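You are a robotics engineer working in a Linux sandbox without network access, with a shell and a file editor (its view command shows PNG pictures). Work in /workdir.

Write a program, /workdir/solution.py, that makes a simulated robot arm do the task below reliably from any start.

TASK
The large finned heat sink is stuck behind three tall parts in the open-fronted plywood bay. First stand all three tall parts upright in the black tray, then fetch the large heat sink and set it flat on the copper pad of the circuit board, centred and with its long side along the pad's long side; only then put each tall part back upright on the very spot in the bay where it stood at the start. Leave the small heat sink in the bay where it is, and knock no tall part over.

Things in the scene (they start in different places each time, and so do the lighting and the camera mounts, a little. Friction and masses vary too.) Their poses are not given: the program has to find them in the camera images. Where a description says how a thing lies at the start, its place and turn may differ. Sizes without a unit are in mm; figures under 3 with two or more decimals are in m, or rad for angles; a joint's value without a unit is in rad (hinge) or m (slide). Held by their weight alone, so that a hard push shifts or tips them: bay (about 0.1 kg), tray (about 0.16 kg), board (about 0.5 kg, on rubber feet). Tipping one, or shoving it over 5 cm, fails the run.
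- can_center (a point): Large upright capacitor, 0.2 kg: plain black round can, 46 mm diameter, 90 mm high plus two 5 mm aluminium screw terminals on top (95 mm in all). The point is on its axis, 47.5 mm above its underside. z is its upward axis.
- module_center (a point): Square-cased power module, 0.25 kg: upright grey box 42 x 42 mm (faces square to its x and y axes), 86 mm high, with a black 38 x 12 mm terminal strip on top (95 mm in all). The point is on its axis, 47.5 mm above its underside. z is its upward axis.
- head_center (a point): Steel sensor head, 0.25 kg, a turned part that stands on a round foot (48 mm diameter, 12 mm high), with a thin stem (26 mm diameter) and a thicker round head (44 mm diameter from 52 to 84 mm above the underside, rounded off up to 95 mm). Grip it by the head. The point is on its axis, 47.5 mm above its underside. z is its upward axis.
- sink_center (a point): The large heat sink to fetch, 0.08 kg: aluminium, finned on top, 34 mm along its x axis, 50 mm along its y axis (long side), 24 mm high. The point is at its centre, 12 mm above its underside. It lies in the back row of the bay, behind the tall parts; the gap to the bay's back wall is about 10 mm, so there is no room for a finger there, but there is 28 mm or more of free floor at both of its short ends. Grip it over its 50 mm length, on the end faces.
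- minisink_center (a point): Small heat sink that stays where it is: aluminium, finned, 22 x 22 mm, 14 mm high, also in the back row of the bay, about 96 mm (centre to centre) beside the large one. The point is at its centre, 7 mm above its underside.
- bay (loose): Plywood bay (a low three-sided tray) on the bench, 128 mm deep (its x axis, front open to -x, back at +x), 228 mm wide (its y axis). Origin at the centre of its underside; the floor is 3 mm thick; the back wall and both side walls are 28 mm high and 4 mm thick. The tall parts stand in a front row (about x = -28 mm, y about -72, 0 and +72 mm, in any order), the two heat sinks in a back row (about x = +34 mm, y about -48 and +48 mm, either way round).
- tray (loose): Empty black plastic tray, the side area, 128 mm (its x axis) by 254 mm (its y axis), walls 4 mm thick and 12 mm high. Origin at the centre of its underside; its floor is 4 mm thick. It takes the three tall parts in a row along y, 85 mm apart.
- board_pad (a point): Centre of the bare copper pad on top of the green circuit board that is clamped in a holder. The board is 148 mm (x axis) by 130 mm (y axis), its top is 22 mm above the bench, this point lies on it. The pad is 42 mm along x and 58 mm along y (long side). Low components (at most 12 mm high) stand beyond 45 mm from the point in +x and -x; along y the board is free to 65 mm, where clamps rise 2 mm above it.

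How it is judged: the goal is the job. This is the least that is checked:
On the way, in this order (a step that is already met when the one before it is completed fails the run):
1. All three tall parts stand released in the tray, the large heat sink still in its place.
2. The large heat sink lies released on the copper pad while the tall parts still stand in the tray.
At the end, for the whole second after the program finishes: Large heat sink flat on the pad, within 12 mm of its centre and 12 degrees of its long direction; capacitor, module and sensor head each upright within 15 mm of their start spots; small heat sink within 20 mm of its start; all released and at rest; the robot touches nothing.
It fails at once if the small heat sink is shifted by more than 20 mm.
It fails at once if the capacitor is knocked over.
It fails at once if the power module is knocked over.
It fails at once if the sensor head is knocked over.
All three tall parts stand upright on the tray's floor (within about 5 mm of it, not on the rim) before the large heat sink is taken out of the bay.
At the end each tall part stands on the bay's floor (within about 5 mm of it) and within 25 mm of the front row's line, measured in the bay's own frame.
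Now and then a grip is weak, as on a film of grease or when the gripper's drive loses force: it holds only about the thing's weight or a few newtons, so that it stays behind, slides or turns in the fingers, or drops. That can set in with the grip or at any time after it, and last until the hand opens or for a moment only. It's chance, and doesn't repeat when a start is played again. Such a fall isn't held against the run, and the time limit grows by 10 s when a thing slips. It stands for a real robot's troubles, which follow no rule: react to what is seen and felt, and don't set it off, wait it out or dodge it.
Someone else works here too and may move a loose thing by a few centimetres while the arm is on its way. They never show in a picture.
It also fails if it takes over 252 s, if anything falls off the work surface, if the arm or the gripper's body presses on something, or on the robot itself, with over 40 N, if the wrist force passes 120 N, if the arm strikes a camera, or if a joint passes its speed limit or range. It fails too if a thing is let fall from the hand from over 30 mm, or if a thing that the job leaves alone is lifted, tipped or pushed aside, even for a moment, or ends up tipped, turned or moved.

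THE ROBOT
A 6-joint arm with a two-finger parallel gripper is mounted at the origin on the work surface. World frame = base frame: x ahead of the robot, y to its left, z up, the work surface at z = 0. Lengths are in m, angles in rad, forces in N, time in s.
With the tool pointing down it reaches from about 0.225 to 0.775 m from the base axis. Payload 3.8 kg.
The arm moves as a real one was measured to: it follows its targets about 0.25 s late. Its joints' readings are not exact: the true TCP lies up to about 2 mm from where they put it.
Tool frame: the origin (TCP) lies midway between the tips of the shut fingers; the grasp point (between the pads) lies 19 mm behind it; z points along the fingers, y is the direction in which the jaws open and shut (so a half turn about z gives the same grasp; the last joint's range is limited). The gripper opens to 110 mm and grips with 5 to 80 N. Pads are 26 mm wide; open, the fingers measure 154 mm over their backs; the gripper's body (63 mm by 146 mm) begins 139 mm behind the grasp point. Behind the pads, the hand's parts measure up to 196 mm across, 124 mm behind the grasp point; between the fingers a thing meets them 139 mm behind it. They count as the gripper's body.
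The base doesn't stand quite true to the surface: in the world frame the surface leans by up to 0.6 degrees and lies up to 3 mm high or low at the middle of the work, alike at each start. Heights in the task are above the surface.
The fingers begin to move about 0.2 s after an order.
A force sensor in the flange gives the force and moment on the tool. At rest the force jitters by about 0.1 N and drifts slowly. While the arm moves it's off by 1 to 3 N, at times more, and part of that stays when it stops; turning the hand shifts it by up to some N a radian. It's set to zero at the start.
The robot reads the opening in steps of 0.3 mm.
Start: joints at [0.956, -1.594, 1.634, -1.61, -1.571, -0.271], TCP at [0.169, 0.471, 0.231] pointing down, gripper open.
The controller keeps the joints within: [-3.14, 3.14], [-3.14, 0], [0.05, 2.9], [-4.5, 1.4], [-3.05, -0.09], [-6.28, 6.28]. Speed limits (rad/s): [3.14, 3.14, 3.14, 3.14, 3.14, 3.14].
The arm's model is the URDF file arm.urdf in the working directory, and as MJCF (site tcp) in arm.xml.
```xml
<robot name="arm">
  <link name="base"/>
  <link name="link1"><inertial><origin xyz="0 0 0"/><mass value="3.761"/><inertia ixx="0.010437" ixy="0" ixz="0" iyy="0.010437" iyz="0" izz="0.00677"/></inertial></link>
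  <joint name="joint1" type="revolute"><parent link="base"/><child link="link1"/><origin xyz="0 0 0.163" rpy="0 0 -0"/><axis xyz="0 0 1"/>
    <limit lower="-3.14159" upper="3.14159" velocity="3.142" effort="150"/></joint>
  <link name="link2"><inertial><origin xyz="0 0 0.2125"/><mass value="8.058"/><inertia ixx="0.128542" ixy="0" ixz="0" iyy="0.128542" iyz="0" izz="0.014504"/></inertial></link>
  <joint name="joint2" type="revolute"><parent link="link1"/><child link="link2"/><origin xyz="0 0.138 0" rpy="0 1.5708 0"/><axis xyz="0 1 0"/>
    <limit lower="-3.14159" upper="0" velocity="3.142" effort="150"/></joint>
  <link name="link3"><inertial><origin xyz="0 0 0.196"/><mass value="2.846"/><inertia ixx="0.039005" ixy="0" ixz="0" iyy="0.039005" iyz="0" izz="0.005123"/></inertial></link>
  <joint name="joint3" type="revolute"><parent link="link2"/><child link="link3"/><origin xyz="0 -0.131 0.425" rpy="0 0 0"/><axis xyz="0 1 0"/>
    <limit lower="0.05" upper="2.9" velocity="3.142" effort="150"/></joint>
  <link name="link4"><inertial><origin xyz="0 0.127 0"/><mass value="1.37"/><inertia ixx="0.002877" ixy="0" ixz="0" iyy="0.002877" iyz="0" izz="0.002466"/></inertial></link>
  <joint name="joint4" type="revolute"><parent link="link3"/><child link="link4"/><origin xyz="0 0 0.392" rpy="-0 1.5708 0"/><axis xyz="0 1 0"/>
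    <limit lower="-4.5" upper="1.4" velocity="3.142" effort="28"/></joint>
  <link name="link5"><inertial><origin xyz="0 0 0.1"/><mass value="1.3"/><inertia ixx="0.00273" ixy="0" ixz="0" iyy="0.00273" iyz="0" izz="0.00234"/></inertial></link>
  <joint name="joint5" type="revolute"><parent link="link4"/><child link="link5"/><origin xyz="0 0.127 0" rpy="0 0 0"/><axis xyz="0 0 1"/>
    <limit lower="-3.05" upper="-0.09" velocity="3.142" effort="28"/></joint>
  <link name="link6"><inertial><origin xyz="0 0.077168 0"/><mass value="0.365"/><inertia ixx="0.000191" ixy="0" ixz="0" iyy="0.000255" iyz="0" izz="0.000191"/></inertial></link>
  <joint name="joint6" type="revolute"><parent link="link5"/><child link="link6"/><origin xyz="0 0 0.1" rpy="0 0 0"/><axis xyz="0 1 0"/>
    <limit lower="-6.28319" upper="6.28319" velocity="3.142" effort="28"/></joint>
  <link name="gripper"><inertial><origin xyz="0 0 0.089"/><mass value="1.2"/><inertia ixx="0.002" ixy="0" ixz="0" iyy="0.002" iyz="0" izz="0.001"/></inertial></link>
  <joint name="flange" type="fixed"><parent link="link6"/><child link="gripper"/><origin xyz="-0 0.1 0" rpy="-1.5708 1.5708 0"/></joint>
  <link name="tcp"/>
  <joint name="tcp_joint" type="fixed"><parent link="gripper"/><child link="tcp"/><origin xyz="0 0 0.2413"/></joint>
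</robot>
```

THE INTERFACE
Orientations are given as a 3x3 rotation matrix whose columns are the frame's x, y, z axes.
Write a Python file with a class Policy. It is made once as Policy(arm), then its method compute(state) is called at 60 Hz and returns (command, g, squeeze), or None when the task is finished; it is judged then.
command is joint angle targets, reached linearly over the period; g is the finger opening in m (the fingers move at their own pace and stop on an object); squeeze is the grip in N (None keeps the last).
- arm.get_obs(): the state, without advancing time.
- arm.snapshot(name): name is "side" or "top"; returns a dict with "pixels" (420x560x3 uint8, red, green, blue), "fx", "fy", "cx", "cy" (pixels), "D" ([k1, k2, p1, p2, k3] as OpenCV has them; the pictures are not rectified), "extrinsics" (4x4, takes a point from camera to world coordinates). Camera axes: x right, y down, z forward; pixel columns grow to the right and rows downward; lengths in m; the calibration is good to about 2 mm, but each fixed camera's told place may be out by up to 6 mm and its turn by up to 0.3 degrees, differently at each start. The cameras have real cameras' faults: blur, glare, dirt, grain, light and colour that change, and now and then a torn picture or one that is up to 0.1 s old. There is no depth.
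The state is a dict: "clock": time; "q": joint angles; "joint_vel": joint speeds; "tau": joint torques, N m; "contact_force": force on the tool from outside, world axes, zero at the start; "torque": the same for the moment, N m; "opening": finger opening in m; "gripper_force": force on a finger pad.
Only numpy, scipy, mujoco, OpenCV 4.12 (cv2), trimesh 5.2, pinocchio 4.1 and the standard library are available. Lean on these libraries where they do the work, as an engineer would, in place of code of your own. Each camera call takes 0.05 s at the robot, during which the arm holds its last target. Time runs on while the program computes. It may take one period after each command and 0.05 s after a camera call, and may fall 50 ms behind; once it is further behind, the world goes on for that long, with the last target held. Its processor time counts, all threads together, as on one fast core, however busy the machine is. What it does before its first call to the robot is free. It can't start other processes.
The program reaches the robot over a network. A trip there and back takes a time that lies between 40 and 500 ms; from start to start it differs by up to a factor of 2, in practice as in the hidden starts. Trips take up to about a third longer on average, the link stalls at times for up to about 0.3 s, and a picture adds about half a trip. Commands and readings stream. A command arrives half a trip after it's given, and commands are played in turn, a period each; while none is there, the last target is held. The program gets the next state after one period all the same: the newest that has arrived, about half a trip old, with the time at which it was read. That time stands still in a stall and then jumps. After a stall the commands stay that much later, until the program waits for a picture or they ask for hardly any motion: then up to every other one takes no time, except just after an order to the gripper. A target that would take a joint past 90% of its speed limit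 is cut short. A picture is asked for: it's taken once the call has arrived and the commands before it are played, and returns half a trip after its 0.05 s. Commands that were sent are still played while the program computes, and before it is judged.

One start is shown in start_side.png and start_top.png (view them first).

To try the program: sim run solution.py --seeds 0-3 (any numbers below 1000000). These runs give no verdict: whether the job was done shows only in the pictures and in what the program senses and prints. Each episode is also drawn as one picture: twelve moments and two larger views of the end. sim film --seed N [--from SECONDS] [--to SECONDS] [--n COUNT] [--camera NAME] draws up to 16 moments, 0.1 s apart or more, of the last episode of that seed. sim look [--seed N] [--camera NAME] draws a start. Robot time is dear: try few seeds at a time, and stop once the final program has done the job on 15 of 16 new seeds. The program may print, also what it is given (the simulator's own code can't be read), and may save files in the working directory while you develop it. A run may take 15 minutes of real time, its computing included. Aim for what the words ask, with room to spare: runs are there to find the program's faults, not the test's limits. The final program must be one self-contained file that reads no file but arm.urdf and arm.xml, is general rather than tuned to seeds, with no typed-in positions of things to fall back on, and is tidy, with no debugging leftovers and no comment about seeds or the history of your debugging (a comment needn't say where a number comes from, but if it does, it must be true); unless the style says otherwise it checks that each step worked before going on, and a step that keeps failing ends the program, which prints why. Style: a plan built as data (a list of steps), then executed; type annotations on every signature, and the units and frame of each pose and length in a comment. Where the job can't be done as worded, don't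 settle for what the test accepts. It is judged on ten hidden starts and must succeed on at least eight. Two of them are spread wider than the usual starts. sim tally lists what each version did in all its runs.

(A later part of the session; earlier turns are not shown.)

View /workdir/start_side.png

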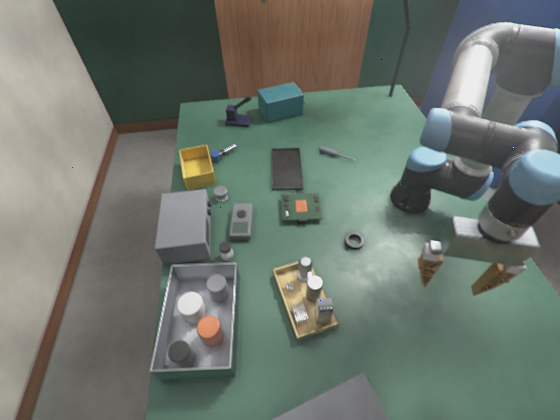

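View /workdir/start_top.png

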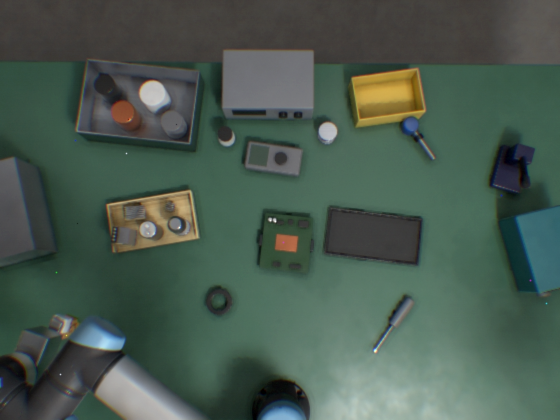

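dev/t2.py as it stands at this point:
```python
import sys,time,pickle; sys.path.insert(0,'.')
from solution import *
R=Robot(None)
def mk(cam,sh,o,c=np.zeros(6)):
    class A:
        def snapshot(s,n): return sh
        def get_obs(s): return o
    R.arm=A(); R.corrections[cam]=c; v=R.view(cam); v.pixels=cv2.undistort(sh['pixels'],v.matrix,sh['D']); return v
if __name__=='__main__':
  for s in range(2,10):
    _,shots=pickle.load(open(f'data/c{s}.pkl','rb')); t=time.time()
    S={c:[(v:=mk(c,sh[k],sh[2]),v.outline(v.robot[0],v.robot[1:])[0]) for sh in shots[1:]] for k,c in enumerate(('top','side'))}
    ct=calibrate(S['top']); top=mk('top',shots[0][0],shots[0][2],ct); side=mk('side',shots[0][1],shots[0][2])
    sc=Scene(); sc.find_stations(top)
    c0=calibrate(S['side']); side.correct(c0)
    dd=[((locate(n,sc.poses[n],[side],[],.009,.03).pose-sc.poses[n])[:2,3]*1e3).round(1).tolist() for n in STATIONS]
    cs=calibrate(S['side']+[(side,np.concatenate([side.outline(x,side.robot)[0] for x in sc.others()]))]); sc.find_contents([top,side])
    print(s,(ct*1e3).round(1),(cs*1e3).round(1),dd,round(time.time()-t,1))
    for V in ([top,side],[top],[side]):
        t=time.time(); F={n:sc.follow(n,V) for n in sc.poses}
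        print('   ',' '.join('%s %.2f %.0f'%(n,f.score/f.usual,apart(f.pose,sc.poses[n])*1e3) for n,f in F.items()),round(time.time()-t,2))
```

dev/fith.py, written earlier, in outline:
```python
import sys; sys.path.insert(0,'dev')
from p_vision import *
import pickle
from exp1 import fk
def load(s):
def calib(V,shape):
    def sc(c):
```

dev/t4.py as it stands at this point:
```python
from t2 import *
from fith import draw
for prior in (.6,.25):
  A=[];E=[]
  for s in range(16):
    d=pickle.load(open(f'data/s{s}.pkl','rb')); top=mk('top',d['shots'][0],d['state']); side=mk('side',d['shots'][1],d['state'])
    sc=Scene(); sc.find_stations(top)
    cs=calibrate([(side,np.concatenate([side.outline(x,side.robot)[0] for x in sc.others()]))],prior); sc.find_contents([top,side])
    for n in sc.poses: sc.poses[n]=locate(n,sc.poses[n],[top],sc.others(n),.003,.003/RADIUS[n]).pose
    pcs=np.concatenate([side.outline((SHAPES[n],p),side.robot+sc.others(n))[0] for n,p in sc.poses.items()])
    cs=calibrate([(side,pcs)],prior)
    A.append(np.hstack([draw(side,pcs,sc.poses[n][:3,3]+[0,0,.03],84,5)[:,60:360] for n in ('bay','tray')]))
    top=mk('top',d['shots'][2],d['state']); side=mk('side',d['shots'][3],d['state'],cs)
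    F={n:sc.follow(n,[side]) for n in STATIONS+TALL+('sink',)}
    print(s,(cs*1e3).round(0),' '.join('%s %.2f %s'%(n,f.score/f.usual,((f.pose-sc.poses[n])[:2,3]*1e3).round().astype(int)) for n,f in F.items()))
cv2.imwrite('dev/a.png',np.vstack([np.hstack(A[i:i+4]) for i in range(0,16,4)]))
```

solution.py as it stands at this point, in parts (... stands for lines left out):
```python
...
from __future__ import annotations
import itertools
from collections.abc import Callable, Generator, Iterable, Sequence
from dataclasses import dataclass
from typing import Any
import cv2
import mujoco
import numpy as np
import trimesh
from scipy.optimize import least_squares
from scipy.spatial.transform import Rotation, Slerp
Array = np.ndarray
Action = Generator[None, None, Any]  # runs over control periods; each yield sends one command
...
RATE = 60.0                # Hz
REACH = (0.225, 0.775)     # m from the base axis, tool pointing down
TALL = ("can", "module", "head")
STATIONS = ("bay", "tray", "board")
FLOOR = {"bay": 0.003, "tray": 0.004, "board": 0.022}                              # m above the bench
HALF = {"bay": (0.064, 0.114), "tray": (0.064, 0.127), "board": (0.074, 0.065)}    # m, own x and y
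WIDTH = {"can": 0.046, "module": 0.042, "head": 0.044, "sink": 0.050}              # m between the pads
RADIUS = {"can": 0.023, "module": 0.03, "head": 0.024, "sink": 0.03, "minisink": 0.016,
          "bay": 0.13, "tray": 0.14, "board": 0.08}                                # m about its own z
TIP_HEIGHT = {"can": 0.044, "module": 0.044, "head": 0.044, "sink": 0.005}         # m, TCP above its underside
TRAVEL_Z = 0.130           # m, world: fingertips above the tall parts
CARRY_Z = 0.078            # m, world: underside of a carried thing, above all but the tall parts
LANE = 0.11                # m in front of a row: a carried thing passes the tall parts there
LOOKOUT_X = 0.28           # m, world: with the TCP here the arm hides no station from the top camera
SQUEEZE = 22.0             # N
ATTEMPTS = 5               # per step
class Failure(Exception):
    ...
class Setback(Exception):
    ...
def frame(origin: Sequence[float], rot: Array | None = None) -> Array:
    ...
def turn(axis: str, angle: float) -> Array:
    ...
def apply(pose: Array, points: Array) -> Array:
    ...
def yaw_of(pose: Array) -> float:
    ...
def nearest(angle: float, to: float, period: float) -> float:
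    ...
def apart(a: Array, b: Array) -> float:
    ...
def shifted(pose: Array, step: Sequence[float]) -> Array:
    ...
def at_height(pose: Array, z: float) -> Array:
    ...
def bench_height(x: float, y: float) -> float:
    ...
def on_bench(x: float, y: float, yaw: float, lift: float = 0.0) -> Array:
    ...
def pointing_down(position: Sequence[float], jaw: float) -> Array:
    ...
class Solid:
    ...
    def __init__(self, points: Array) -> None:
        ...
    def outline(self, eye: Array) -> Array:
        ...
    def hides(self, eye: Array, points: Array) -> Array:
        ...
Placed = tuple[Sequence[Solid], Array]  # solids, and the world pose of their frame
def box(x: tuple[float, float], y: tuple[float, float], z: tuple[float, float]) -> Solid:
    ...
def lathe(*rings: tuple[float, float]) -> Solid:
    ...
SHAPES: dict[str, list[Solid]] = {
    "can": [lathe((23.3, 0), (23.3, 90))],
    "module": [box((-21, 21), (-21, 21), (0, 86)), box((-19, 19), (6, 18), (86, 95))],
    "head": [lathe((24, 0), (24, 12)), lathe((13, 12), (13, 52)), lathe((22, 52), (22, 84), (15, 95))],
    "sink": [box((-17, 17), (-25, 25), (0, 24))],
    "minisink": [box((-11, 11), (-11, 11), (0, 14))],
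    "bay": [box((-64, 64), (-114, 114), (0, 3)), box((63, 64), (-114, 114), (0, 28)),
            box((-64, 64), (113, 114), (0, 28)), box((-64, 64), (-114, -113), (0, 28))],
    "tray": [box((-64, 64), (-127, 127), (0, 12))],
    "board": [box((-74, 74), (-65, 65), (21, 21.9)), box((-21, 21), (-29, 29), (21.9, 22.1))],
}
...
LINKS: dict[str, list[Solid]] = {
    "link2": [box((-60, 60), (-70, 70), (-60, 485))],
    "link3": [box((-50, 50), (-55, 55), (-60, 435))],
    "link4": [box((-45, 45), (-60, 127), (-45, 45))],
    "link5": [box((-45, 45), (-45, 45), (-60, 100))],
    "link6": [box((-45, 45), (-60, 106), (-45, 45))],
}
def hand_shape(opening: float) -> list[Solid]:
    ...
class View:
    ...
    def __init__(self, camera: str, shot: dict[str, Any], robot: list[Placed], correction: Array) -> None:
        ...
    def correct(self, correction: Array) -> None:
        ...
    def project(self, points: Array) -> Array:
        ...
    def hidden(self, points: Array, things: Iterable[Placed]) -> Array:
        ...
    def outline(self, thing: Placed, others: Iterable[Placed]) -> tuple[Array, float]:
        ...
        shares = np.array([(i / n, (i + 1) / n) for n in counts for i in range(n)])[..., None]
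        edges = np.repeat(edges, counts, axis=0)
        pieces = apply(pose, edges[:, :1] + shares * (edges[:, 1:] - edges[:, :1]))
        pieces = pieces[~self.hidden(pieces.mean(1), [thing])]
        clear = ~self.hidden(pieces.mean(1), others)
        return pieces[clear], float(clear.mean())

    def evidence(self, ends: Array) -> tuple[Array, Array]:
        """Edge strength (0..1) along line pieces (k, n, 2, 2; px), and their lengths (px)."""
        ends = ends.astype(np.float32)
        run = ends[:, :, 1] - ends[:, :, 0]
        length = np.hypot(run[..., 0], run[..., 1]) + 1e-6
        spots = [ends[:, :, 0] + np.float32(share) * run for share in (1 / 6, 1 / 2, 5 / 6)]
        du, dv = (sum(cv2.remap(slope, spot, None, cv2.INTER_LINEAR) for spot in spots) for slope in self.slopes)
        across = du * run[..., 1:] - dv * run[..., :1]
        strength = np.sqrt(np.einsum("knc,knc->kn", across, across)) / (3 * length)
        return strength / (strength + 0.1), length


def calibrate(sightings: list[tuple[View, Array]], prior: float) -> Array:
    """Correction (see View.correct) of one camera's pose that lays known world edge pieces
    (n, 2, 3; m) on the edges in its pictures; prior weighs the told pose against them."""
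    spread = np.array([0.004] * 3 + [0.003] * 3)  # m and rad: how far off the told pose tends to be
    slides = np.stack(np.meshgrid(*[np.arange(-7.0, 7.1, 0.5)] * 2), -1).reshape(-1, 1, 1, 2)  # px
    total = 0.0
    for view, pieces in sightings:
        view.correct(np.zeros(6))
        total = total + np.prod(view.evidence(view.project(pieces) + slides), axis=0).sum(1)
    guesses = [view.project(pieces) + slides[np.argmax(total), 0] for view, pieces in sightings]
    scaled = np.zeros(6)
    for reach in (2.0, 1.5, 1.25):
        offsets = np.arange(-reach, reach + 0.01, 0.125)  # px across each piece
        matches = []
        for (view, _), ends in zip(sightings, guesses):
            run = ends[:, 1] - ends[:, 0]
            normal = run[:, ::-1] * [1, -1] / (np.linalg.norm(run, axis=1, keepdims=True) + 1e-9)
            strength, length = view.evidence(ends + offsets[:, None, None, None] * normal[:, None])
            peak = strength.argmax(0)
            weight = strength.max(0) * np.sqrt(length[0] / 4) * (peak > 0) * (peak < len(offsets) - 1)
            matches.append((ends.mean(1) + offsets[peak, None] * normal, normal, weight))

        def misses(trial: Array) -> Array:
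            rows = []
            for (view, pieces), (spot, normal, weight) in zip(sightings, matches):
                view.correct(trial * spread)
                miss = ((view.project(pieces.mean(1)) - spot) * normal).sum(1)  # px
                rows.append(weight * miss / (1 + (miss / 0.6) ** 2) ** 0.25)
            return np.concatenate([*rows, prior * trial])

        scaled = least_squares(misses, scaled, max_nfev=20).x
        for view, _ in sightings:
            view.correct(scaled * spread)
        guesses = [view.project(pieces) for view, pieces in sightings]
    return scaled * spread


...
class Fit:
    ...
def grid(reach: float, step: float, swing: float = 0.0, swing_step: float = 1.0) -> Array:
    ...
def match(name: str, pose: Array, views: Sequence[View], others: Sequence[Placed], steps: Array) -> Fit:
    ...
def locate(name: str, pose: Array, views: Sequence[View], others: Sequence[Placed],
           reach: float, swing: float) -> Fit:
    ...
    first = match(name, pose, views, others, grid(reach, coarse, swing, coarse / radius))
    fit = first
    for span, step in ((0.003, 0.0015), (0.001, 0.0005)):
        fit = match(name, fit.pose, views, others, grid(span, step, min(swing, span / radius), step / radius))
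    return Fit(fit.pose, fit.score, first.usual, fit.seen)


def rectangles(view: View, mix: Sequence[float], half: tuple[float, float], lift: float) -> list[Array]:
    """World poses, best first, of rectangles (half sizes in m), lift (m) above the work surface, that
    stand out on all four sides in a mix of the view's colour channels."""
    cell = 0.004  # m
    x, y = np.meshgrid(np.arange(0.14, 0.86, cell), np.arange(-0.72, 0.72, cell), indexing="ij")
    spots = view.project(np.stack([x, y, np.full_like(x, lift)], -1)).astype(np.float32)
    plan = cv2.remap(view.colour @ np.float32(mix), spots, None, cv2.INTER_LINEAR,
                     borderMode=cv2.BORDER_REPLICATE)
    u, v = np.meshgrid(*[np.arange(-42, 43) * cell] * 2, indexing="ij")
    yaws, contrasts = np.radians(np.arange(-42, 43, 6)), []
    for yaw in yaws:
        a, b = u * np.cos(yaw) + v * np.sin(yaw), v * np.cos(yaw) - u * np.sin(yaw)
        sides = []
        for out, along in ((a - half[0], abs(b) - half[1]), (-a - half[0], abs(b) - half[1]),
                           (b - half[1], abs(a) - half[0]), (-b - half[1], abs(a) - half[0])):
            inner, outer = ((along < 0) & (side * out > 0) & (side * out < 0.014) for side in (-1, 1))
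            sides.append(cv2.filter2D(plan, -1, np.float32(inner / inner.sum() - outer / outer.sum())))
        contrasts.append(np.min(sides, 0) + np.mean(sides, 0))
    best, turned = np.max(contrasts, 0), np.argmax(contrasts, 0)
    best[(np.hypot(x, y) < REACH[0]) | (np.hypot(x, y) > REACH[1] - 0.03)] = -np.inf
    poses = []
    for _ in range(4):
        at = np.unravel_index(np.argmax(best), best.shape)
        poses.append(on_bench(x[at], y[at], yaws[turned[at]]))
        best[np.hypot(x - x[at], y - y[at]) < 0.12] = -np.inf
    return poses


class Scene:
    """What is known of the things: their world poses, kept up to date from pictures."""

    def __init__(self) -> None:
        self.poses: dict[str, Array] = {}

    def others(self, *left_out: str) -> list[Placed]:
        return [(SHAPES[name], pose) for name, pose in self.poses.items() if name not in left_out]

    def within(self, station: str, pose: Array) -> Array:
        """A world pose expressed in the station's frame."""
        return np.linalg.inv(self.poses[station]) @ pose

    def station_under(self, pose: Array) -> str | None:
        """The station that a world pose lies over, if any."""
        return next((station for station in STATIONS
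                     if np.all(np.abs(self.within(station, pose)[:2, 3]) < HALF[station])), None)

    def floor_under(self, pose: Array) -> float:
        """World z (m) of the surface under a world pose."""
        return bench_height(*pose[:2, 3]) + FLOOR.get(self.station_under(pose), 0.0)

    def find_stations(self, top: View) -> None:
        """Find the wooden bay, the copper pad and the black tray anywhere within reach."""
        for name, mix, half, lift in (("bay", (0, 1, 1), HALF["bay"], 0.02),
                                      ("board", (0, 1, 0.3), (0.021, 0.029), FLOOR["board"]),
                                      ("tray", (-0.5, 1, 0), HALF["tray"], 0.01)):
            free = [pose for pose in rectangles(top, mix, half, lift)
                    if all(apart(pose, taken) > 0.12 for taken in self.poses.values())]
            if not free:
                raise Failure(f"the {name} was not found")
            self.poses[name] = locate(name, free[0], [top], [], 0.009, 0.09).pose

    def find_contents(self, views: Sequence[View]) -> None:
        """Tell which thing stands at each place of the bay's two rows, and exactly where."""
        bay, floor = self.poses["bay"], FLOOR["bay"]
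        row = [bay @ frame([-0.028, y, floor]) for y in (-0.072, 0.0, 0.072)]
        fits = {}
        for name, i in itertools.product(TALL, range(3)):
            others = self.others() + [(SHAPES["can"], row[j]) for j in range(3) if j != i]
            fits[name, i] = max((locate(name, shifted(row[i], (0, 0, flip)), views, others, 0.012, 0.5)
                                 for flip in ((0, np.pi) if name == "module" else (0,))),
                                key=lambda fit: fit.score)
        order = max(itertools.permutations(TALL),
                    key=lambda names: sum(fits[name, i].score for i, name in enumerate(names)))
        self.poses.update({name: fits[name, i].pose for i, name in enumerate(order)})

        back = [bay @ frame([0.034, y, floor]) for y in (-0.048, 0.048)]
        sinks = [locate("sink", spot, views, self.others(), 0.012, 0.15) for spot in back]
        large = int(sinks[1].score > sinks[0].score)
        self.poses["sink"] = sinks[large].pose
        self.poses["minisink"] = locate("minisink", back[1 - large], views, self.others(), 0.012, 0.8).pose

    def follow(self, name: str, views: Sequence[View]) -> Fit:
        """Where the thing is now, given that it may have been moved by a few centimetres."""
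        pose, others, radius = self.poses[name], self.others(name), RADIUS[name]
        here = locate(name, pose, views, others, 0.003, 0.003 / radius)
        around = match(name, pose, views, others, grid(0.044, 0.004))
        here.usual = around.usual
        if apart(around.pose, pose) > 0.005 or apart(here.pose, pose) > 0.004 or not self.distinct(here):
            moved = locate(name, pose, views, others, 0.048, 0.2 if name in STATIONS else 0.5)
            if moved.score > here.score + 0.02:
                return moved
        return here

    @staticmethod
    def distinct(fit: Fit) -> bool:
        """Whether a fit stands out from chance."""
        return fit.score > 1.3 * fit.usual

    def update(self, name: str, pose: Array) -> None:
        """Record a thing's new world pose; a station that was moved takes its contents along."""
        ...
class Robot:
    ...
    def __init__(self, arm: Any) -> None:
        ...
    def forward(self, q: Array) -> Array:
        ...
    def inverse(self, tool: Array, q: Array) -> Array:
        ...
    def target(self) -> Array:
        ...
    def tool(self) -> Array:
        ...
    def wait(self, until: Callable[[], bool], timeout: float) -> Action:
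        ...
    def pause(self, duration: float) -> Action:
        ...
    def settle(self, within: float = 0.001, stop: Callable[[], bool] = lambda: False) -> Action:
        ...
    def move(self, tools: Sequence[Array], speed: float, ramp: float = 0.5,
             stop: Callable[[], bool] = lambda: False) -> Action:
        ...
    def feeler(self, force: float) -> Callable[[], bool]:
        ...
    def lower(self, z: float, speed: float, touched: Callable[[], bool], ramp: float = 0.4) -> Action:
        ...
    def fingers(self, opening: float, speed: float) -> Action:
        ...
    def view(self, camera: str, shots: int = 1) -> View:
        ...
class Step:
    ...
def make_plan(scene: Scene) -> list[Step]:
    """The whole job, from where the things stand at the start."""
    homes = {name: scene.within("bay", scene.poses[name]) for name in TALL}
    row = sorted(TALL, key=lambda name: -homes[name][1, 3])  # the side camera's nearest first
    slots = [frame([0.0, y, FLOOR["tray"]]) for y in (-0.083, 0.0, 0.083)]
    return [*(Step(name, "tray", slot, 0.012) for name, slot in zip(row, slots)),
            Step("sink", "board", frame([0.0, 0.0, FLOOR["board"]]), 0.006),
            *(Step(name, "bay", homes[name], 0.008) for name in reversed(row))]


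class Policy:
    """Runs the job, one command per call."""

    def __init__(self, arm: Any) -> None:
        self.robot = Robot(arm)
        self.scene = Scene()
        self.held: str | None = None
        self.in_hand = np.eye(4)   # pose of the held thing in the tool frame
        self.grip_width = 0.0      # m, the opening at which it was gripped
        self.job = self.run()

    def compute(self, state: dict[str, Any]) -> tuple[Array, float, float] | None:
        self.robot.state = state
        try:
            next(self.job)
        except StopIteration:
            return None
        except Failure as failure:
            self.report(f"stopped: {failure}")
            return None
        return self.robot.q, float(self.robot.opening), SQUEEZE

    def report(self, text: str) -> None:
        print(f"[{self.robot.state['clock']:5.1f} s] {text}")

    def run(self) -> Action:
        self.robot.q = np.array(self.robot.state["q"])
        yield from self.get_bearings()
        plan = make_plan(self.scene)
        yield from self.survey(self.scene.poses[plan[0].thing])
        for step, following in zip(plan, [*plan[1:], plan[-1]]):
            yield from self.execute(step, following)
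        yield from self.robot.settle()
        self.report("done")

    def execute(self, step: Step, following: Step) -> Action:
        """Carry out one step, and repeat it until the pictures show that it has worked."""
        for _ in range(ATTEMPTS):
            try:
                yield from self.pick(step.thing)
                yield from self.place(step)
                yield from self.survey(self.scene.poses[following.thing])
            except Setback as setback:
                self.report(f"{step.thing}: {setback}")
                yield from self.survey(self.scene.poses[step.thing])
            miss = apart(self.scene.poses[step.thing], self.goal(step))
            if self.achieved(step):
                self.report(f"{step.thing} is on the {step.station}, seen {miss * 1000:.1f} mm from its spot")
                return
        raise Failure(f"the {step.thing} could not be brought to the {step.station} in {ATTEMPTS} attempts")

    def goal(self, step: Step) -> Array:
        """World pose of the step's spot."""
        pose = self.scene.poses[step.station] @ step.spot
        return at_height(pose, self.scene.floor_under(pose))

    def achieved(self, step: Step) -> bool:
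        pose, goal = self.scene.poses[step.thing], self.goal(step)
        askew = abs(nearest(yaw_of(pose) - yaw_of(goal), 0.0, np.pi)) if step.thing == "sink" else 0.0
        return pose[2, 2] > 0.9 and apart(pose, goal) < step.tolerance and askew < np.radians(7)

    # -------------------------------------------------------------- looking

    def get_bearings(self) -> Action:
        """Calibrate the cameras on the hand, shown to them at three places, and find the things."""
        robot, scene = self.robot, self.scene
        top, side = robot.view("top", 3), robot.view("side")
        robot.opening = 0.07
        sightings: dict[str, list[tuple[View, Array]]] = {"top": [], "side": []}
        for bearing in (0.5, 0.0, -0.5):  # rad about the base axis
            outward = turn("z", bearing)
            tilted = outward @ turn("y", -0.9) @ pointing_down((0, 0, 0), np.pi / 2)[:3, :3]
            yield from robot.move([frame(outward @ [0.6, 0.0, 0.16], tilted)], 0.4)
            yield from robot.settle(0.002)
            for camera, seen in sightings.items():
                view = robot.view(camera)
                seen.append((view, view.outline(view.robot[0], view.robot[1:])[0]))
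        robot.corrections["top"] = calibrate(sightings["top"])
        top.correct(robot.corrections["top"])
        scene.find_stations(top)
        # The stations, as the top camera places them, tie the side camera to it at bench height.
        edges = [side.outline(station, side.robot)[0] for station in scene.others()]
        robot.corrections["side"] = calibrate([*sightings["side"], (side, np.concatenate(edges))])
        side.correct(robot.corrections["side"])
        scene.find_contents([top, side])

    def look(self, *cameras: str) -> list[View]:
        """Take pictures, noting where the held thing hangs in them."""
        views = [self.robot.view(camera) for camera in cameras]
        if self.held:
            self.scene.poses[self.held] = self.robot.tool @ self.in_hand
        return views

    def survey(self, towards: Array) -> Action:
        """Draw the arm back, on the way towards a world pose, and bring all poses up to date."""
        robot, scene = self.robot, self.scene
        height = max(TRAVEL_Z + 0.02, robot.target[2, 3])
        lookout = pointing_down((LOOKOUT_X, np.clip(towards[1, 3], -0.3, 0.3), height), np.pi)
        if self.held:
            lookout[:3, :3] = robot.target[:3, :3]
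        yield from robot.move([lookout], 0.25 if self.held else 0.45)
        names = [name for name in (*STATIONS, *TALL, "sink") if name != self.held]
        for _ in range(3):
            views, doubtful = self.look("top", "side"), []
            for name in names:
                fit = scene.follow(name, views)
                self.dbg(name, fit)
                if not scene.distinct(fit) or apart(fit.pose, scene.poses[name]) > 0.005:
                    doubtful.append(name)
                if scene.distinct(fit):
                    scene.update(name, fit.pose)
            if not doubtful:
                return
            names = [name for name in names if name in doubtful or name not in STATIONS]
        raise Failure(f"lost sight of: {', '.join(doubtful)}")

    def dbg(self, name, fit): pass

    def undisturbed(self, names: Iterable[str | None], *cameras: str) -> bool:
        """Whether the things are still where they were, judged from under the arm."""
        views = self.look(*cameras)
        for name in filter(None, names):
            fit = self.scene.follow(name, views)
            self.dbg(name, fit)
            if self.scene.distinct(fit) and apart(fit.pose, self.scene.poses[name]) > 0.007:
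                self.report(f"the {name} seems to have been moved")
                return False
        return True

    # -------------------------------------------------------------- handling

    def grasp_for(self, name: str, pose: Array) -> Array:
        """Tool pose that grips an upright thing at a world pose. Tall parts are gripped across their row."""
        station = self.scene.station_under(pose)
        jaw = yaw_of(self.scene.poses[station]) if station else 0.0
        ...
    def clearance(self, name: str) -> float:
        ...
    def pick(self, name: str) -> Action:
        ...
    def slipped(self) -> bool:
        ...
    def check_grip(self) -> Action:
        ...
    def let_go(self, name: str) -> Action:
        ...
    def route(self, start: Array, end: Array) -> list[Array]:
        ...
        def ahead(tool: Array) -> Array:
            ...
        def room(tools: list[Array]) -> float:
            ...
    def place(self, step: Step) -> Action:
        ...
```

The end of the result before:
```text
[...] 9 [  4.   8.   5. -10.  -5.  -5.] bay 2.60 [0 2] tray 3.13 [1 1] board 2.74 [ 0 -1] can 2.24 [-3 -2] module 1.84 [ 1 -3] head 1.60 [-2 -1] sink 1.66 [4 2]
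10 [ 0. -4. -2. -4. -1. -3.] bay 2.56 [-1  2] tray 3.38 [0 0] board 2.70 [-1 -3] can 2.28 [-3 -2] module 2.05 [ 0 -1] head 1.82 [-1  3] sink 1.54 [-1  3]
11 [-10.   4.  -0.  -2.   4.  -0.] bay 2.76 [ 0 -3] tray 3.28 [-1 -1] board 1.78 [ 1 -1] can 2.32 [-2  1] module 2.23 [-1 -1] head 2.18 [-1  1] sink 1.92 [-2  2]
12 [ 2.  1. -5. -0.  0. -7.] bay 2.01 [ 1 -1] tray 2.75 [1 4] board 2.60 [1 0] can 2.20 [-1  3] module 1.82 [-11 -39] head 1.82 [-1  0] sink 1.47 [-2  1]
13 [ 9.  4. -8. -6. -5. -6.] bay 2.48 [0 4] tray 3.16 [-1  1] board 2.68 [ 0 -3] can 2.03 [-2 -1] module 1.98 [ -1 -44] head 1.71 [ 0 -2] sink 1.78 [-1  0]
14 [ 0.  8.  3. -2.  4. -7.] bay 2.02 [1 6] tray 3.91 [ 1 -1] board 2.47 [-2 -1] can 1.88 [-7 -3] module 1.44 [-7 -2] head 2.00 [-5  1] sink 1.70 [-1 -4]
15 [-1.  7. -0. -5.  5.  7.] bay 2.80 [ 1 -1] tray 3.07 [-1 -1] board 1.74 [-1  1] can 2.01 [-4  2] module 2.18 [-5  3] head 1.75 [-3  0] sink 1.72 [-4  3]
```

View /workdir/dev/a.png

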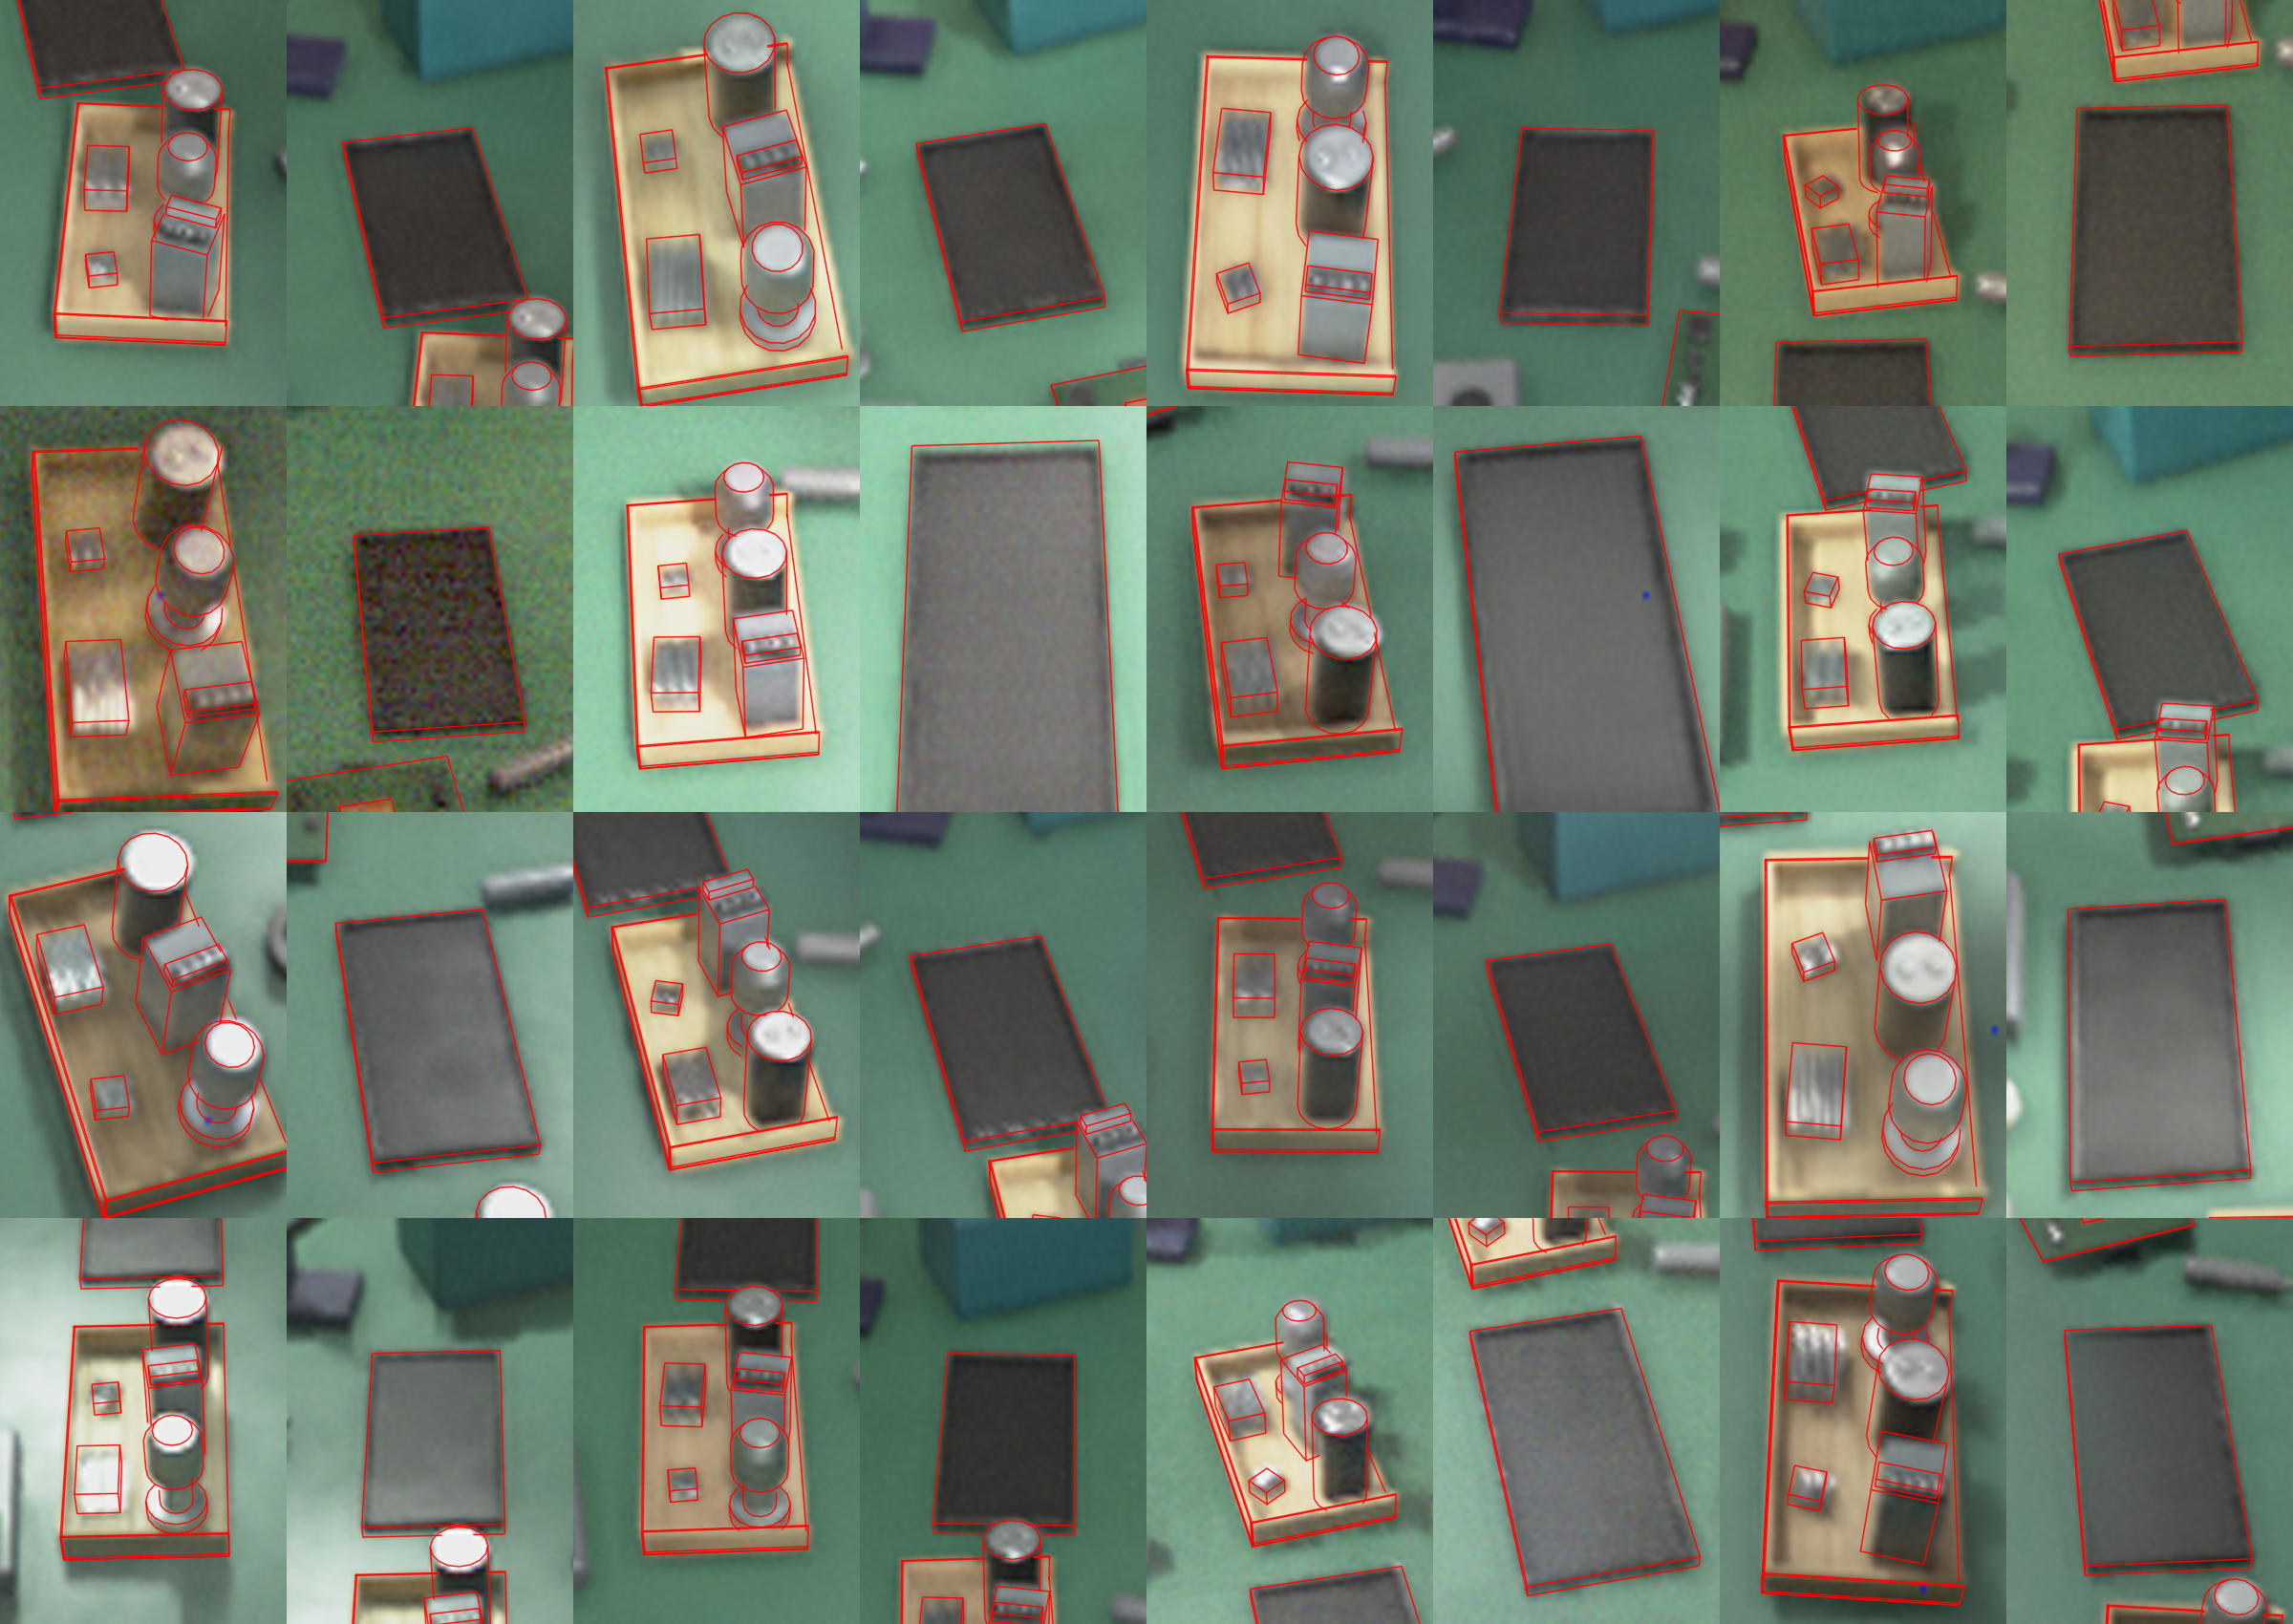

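```bash
cd /workdir; python - <<'E'
t=open('solution.py').read()
def rep(a,b):
    global t
    assert t.count(a)==1,(t.count(a),a); t=t.replace(a,b)
def between(a,b,new):
    global t
    i=t.index(a); j=t.index(b,i); t=t[:i]+new+t[j:]
rep('else 0.6','else 0.4')
between('    def evidence(','def calibrate','''    def contrast(self, ends: Array) -> tuple[Array, Array]:
        """Colour step (k, n, 3; its size levels off at 1) across line pieces (k, n, 2, 2; px), and
        their lengths (k, n; px)."""
        ends = ends.astype(np.float32)
        run = ends[:, :, 1] - ends[:, :, 0]
        length = np.hypot(run[..., 0], run[..., 1]) + 1e-6
        spots = [ends[:, :, 0] + np.float32(share) * run for share in (1 / 6, 1 / 2, 5 / 6)]
        du, dv = (sum(cv2.remap(slope, spot, None, cv2.INTER_LINEAR) for spot in spots) for slope in self.slopes)
        across = (du * run[..., 1:] - dv * run[..., :1]) / (3 * length[..., None])
        return across / (np.sqrt(np.einsum("knc,knc->kn", across, across)) + 0.1)[..., None], length

    def evidence(self, ends: Array) -> tuple[Array, Array]:
        """Edge strength (k, n; 0..1) along line pieces (k, n, 2, 2; px), and their lengths (px)."""
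        step, length = self.contrast(ends)
        return np.sqrt(np.einsum("knc,knc->kn", step, step)), length

    def brightness(self, points: Array) -> float:
        """Mean log brightness at world points (n, 3; m)."""
        spots = self.project(points)[None].astype(np.float32)
        return float(cv2.remap(self.colour, spots, None, cv2.INTER_LINEAR)[..., 0].mean())


''')
rep('''def rectangles(''','''def identify(name: str, pose: Array, views: Sequence[View], others: Sequence[Placed],
             reach: float, swing: float) -> Fit:
    """Like locate, for an upright thing; the module is tried facing all four ways, and its score
    takes in how much darker its terminal strip is than its lid."""
    if name != "module":
        return locate(name, pose, views, others, reach, swing)
    fits = [locate(name, shifted(pose, (0, 0, k * np.pi / 2)), views, others, reach, swing) for k in range(4)]
    strip = np.array([(x, y, 0.095) for x in np.linspace(-0.015, 0.015, 7) for y in (0.009, 0.015)])  # m, own frame
    for fit in fits:
        lid = views[0].brightness(apply(fit.pose, strip * [1, -0.9, 0.9]))
        fit.score += 0.15 * float(np.clip(lid - views[0].brightness(apply(fit.pose, strip)), -0.3, 0.3))
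    return max(fits, key=lambda fit: fit.score)


def rectangles(''')
between('            fits[name, i] = max(','        order =','''            fits[name, i] = identify(name, row[i], views, others, 0.012, 0.5)
''')
rep('''views, self.others(), 0.012, 0.8).pose
''','''views, self.others(), 0.012, 0.8).pose
''')
rep('''        here = locate(name, pose, views''','''        if name in STATIONS:
            views = views[:1]
        here = locate(name, pose, views''')
rep('''may have been moved by a few centimetres."""''','''may have been moved by a few centimetres.
        The top camera's view comes first; it alone places the stations."""''')
rep('here.score + 0.02','here.score + 0.03')
rep('''    @staticmethod
    def distinct''','''    def drift(self, name: str, pairs: Sequence[tuple[View, View]]) -> float:
        """How far (m) the thing has moved between the earlier and later view of each pair."""
        steps, mismatch = grid(0.042, 0.003), 0.0
        for before, now in pairs:
            others = [*before.robot, *now.robot, *self.others(name)]
            pieces, _ = now.outline((SHAPES[name], self.poses[name]), others)
            if len(pieces):
                was, length = before.contrast(before.project(pieces[None]))
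                found, _ = now.contrast(now.project(pieces + steps[:, None, None]))
                mismatch = mismatch + ((found - was) ** 2).sum(-1) @ length[0]
        return float(np.linalg.norm(steps[np.argmin(mismatch)]))

    @staticmethod
    def distinct''')
between('        top, side = robot.view("top", 3)','    def look(','''        top, side = robot.view("top", 3), robot.view("side")
        robot.opening = 0.07
        sightings = []
        for bearing in (0.5, 0.0, -0.5):  # rad about the base axis
            outward = turn("z", bearing)
            tilted = outward @ turn("y", -0.9) @ pointing_down((0, 0, 0), np.pi / 2)[:3, :3]
            yield from robot.move([frame(outward @ [0.6, 0.0, 0.16], tilted)], 0.4)
            yield from robot.settle(0.001)
            view = robot.view("top")
            sightings.append((view, view.outline(view.robot[0], view.robot[1:])[0]))
        robot.corrections["top"] = calibrate(sightings, 1.0)
        top.correct(robot.corrections["top"])
        scene.find_stations(top)
        edges = [side.outline(station, side.robot)[0] for station in scene.others()]
        robot.corrections["side"] = calibrate([(side, np.concatenate(edges))], 0.5)
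        scene.find_contents([top, side])

''')
rep('"""Calibrate the cameras on the hand, shown to them at three places, and find the things."""','''"""Calibrate the top camera on the hand, shown to it at three places, and the side camera on
        the stations as the top camera places them; then find the things."""''')
rep('''            views, doubtful = self.look("top", "side"), []
''','''            views, doubtful = self.look("top", "side"), []
            self.surveyed = {view.camera: view for view in views}
''')
rep('''                self.dbg(name, fit)
                if not''','''                if not''')
between('    def dbg(','    # -------------------------------------------------------------- handling','''    def undisturbed(self, names: Iterable[str | None], *cameras: str) -> bool:
        """Whether the things are still where the last survey saw them, judged from under the arm."""
        pairs = [(self.surveyed[view.camera], view) for view in self.look(*cameras)]
        moved = [name for name in names if name and self.scene.drift(name, pairs) > 0.0065]
        if moved:
            self.report(f"seems to have been moved: {', '.join(moved)}")
        return not moved

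''')
rep('''        self.held: str | None = None
''','''        self.surveyed: dict[str, View] = {}   # the last survey's views, by camera
        self.held: str | None = None
''')
open('solution.py','w').write(t)
t=open('dev/hook.py').read()
rep("        s.id=","""        g=s.scene.drift
        def drift(name,pairs):
            r=g(name,pairs); s.msgs.append('%.1f DRIFT %s %s %.1f'%(s.robot.state['clock'],name,[v.camera for v,_ in pairs],r*1e3)); return r
        s.scene.drift=drift
        s.id=""")
open('dev/hook.py','w').write(t)
E
cat > dev/t4.py <<'E'
from t2 import *
from fith import draw
A=[]
for s in range(16):
    d=pickle.load(open(f'data/s{s}.pkl','rb')); top=mk('top',d['shots'][0],d['state']); side=mk('side',d['shots'][1],d['state'])
    t=time.time();sc=Scene(); sc.find_stations(top)
    cs=calibrate([(side,np.concatenate([side.outline(x,side.robot)[0] for x in sc.others()]))],.5); sc.find_contents([top,side]); t=time.time()-t
    pcs=np.concatenate([top.outline((SHAPES[n],p),sc.others(n))[0] for n,p in sc.poses.items()])
    A.append(draw(top,pcs,sc.poses['bay'][:3,3]+[0,0,.03],100,5)[80:420])
    top2=mk('top',d['shots'][2],d['state']); side2=mk('side',d['shots'][3],d['state'],cs)
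    F={n:sc.follow(n,[top2,side2]) for n in STATIONS+TALL+('sink',)}
    print(s,round(t,1),' '.join('%s %.2f %.0f/%.0f'%(n,f.score/f.usual,apart(f.pose,sc.poses[n])*1e3,1e3*sc.drift(n,[(side,side2)])) for n,f in F.items()))
cv2.imwrite('dev/a.png',np.vstack([np.hstack(A[i:i+4]) for i in range(0,16,4)]))
E
OMP_NUM_THREADS=1 python dev/t4.py
```

View /workdir/dev/a.png

```text
0 1.3 bay 3.15 0/0 tray 4.87 0/0 board 2.83 0/0 can 2.01 0/0 module 1.69 2/0 head 2.19 0/0 sink 2.25 0/0
1 1.2 bay 2.89 0/0 tray 6.11 0/0 board 2.86 0/0 can 1.82 0/0 module 1.79 1/0 head 1.65 0/0 sink 1.80 0/0
2 1.2 bay 2.31 0/0 tray 2.73 0/0 board 1.93 2/0 can 1.79 1/0 module 1.83 1/0 head 1.67 1/0 sink 1.84 1/0
3 1.4 bay 2.52 0/0 tray 5.27 1/0 board 2.59 0/0 can 1.87 0/0 module 1.42 0/0 head 1.63 0/0 sink 1.75 0/0
4 1.3 bay 2.96 0/0 tray 5.84 0/0 board 2.42 1/0 can 1.70 0/0 module 1.98 0/0 head 1.78 0/0 sink 1.76 0/0
5 1.3 bay 3.09 0/0 tray 4.89 0/0 board 2.79 1/0 can 1.98 0/0 module 1.87 1/0 head 1.90 0/0 sink 2.13 0/0
6 1.1 bay 2.55 0/0 tray 3.28 1/0 board 2.02 1/0 can 1.87 2/0 module 1.87 1/0 head 1.95 0/0 sink 2.01 0/0
7 1.1 bay 2.63 0/0 tray 4.20 0/0 board 2.78 0/0 can 1.84 0/0 module 1.76 0/0 head 1.87 0/0 sink 2.00 0/0
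8 1.2 bay 2.51 0/0 tray 5.24 1/0 board 2.47 0/0 can 1.82 1/0 module 1.66 0/0 head 1.85 0/0 sink 2.00 0/0
9 1.2 bay 2.34 0/0 tray 2.65 1/0 board 2.12 1/0 can 1.89 0/0 module 1.64 0/0 head 1.93 1/0 sink 1.80 1/0
10 1.2 bay 3.08 0/0 tray 5.13 0/0 board 2.57 0/0 can 1.92 0/0 module 2.04 0/0 head 2.02 0/0 sink 2.09 0/0
11 1.1 bay 3.25 1/0 tray 4.98 0/0 board 2.45 0/0 can 2.02 1/0 module 1.94 1/0 head 2.11 0/0 sink 2.01 0/0
12 1.2 bay 2.60 0/0 tray 5.03 0/0 board 2.80 0/0 can 2.02 0/0 module 1.86 0/0 head 1.80 0/0 sink 1.80 1/0
13 1.2 bay 2.53 0/0 tray 3.05 1/0 board 2.19 0/0 can 1.86 1/0 module 1.80 1/0 head 1.84 0/0 sink 1.99 0/0
14 1.3 bay 2.59 0/0 tray 4.73 1/0 board 2.52 0/0 can 1.72 0/0 module 1.53 1/0 head 1.63 0/0 sink 1.96 0/0
15 1.2 bay 2.82 0/0 tray 6.54 0/0 board 2.58 1/0 can 1.87 0/0 module 1.87 0/0 head 1.84 0/0 sink 1.89 0/0
```

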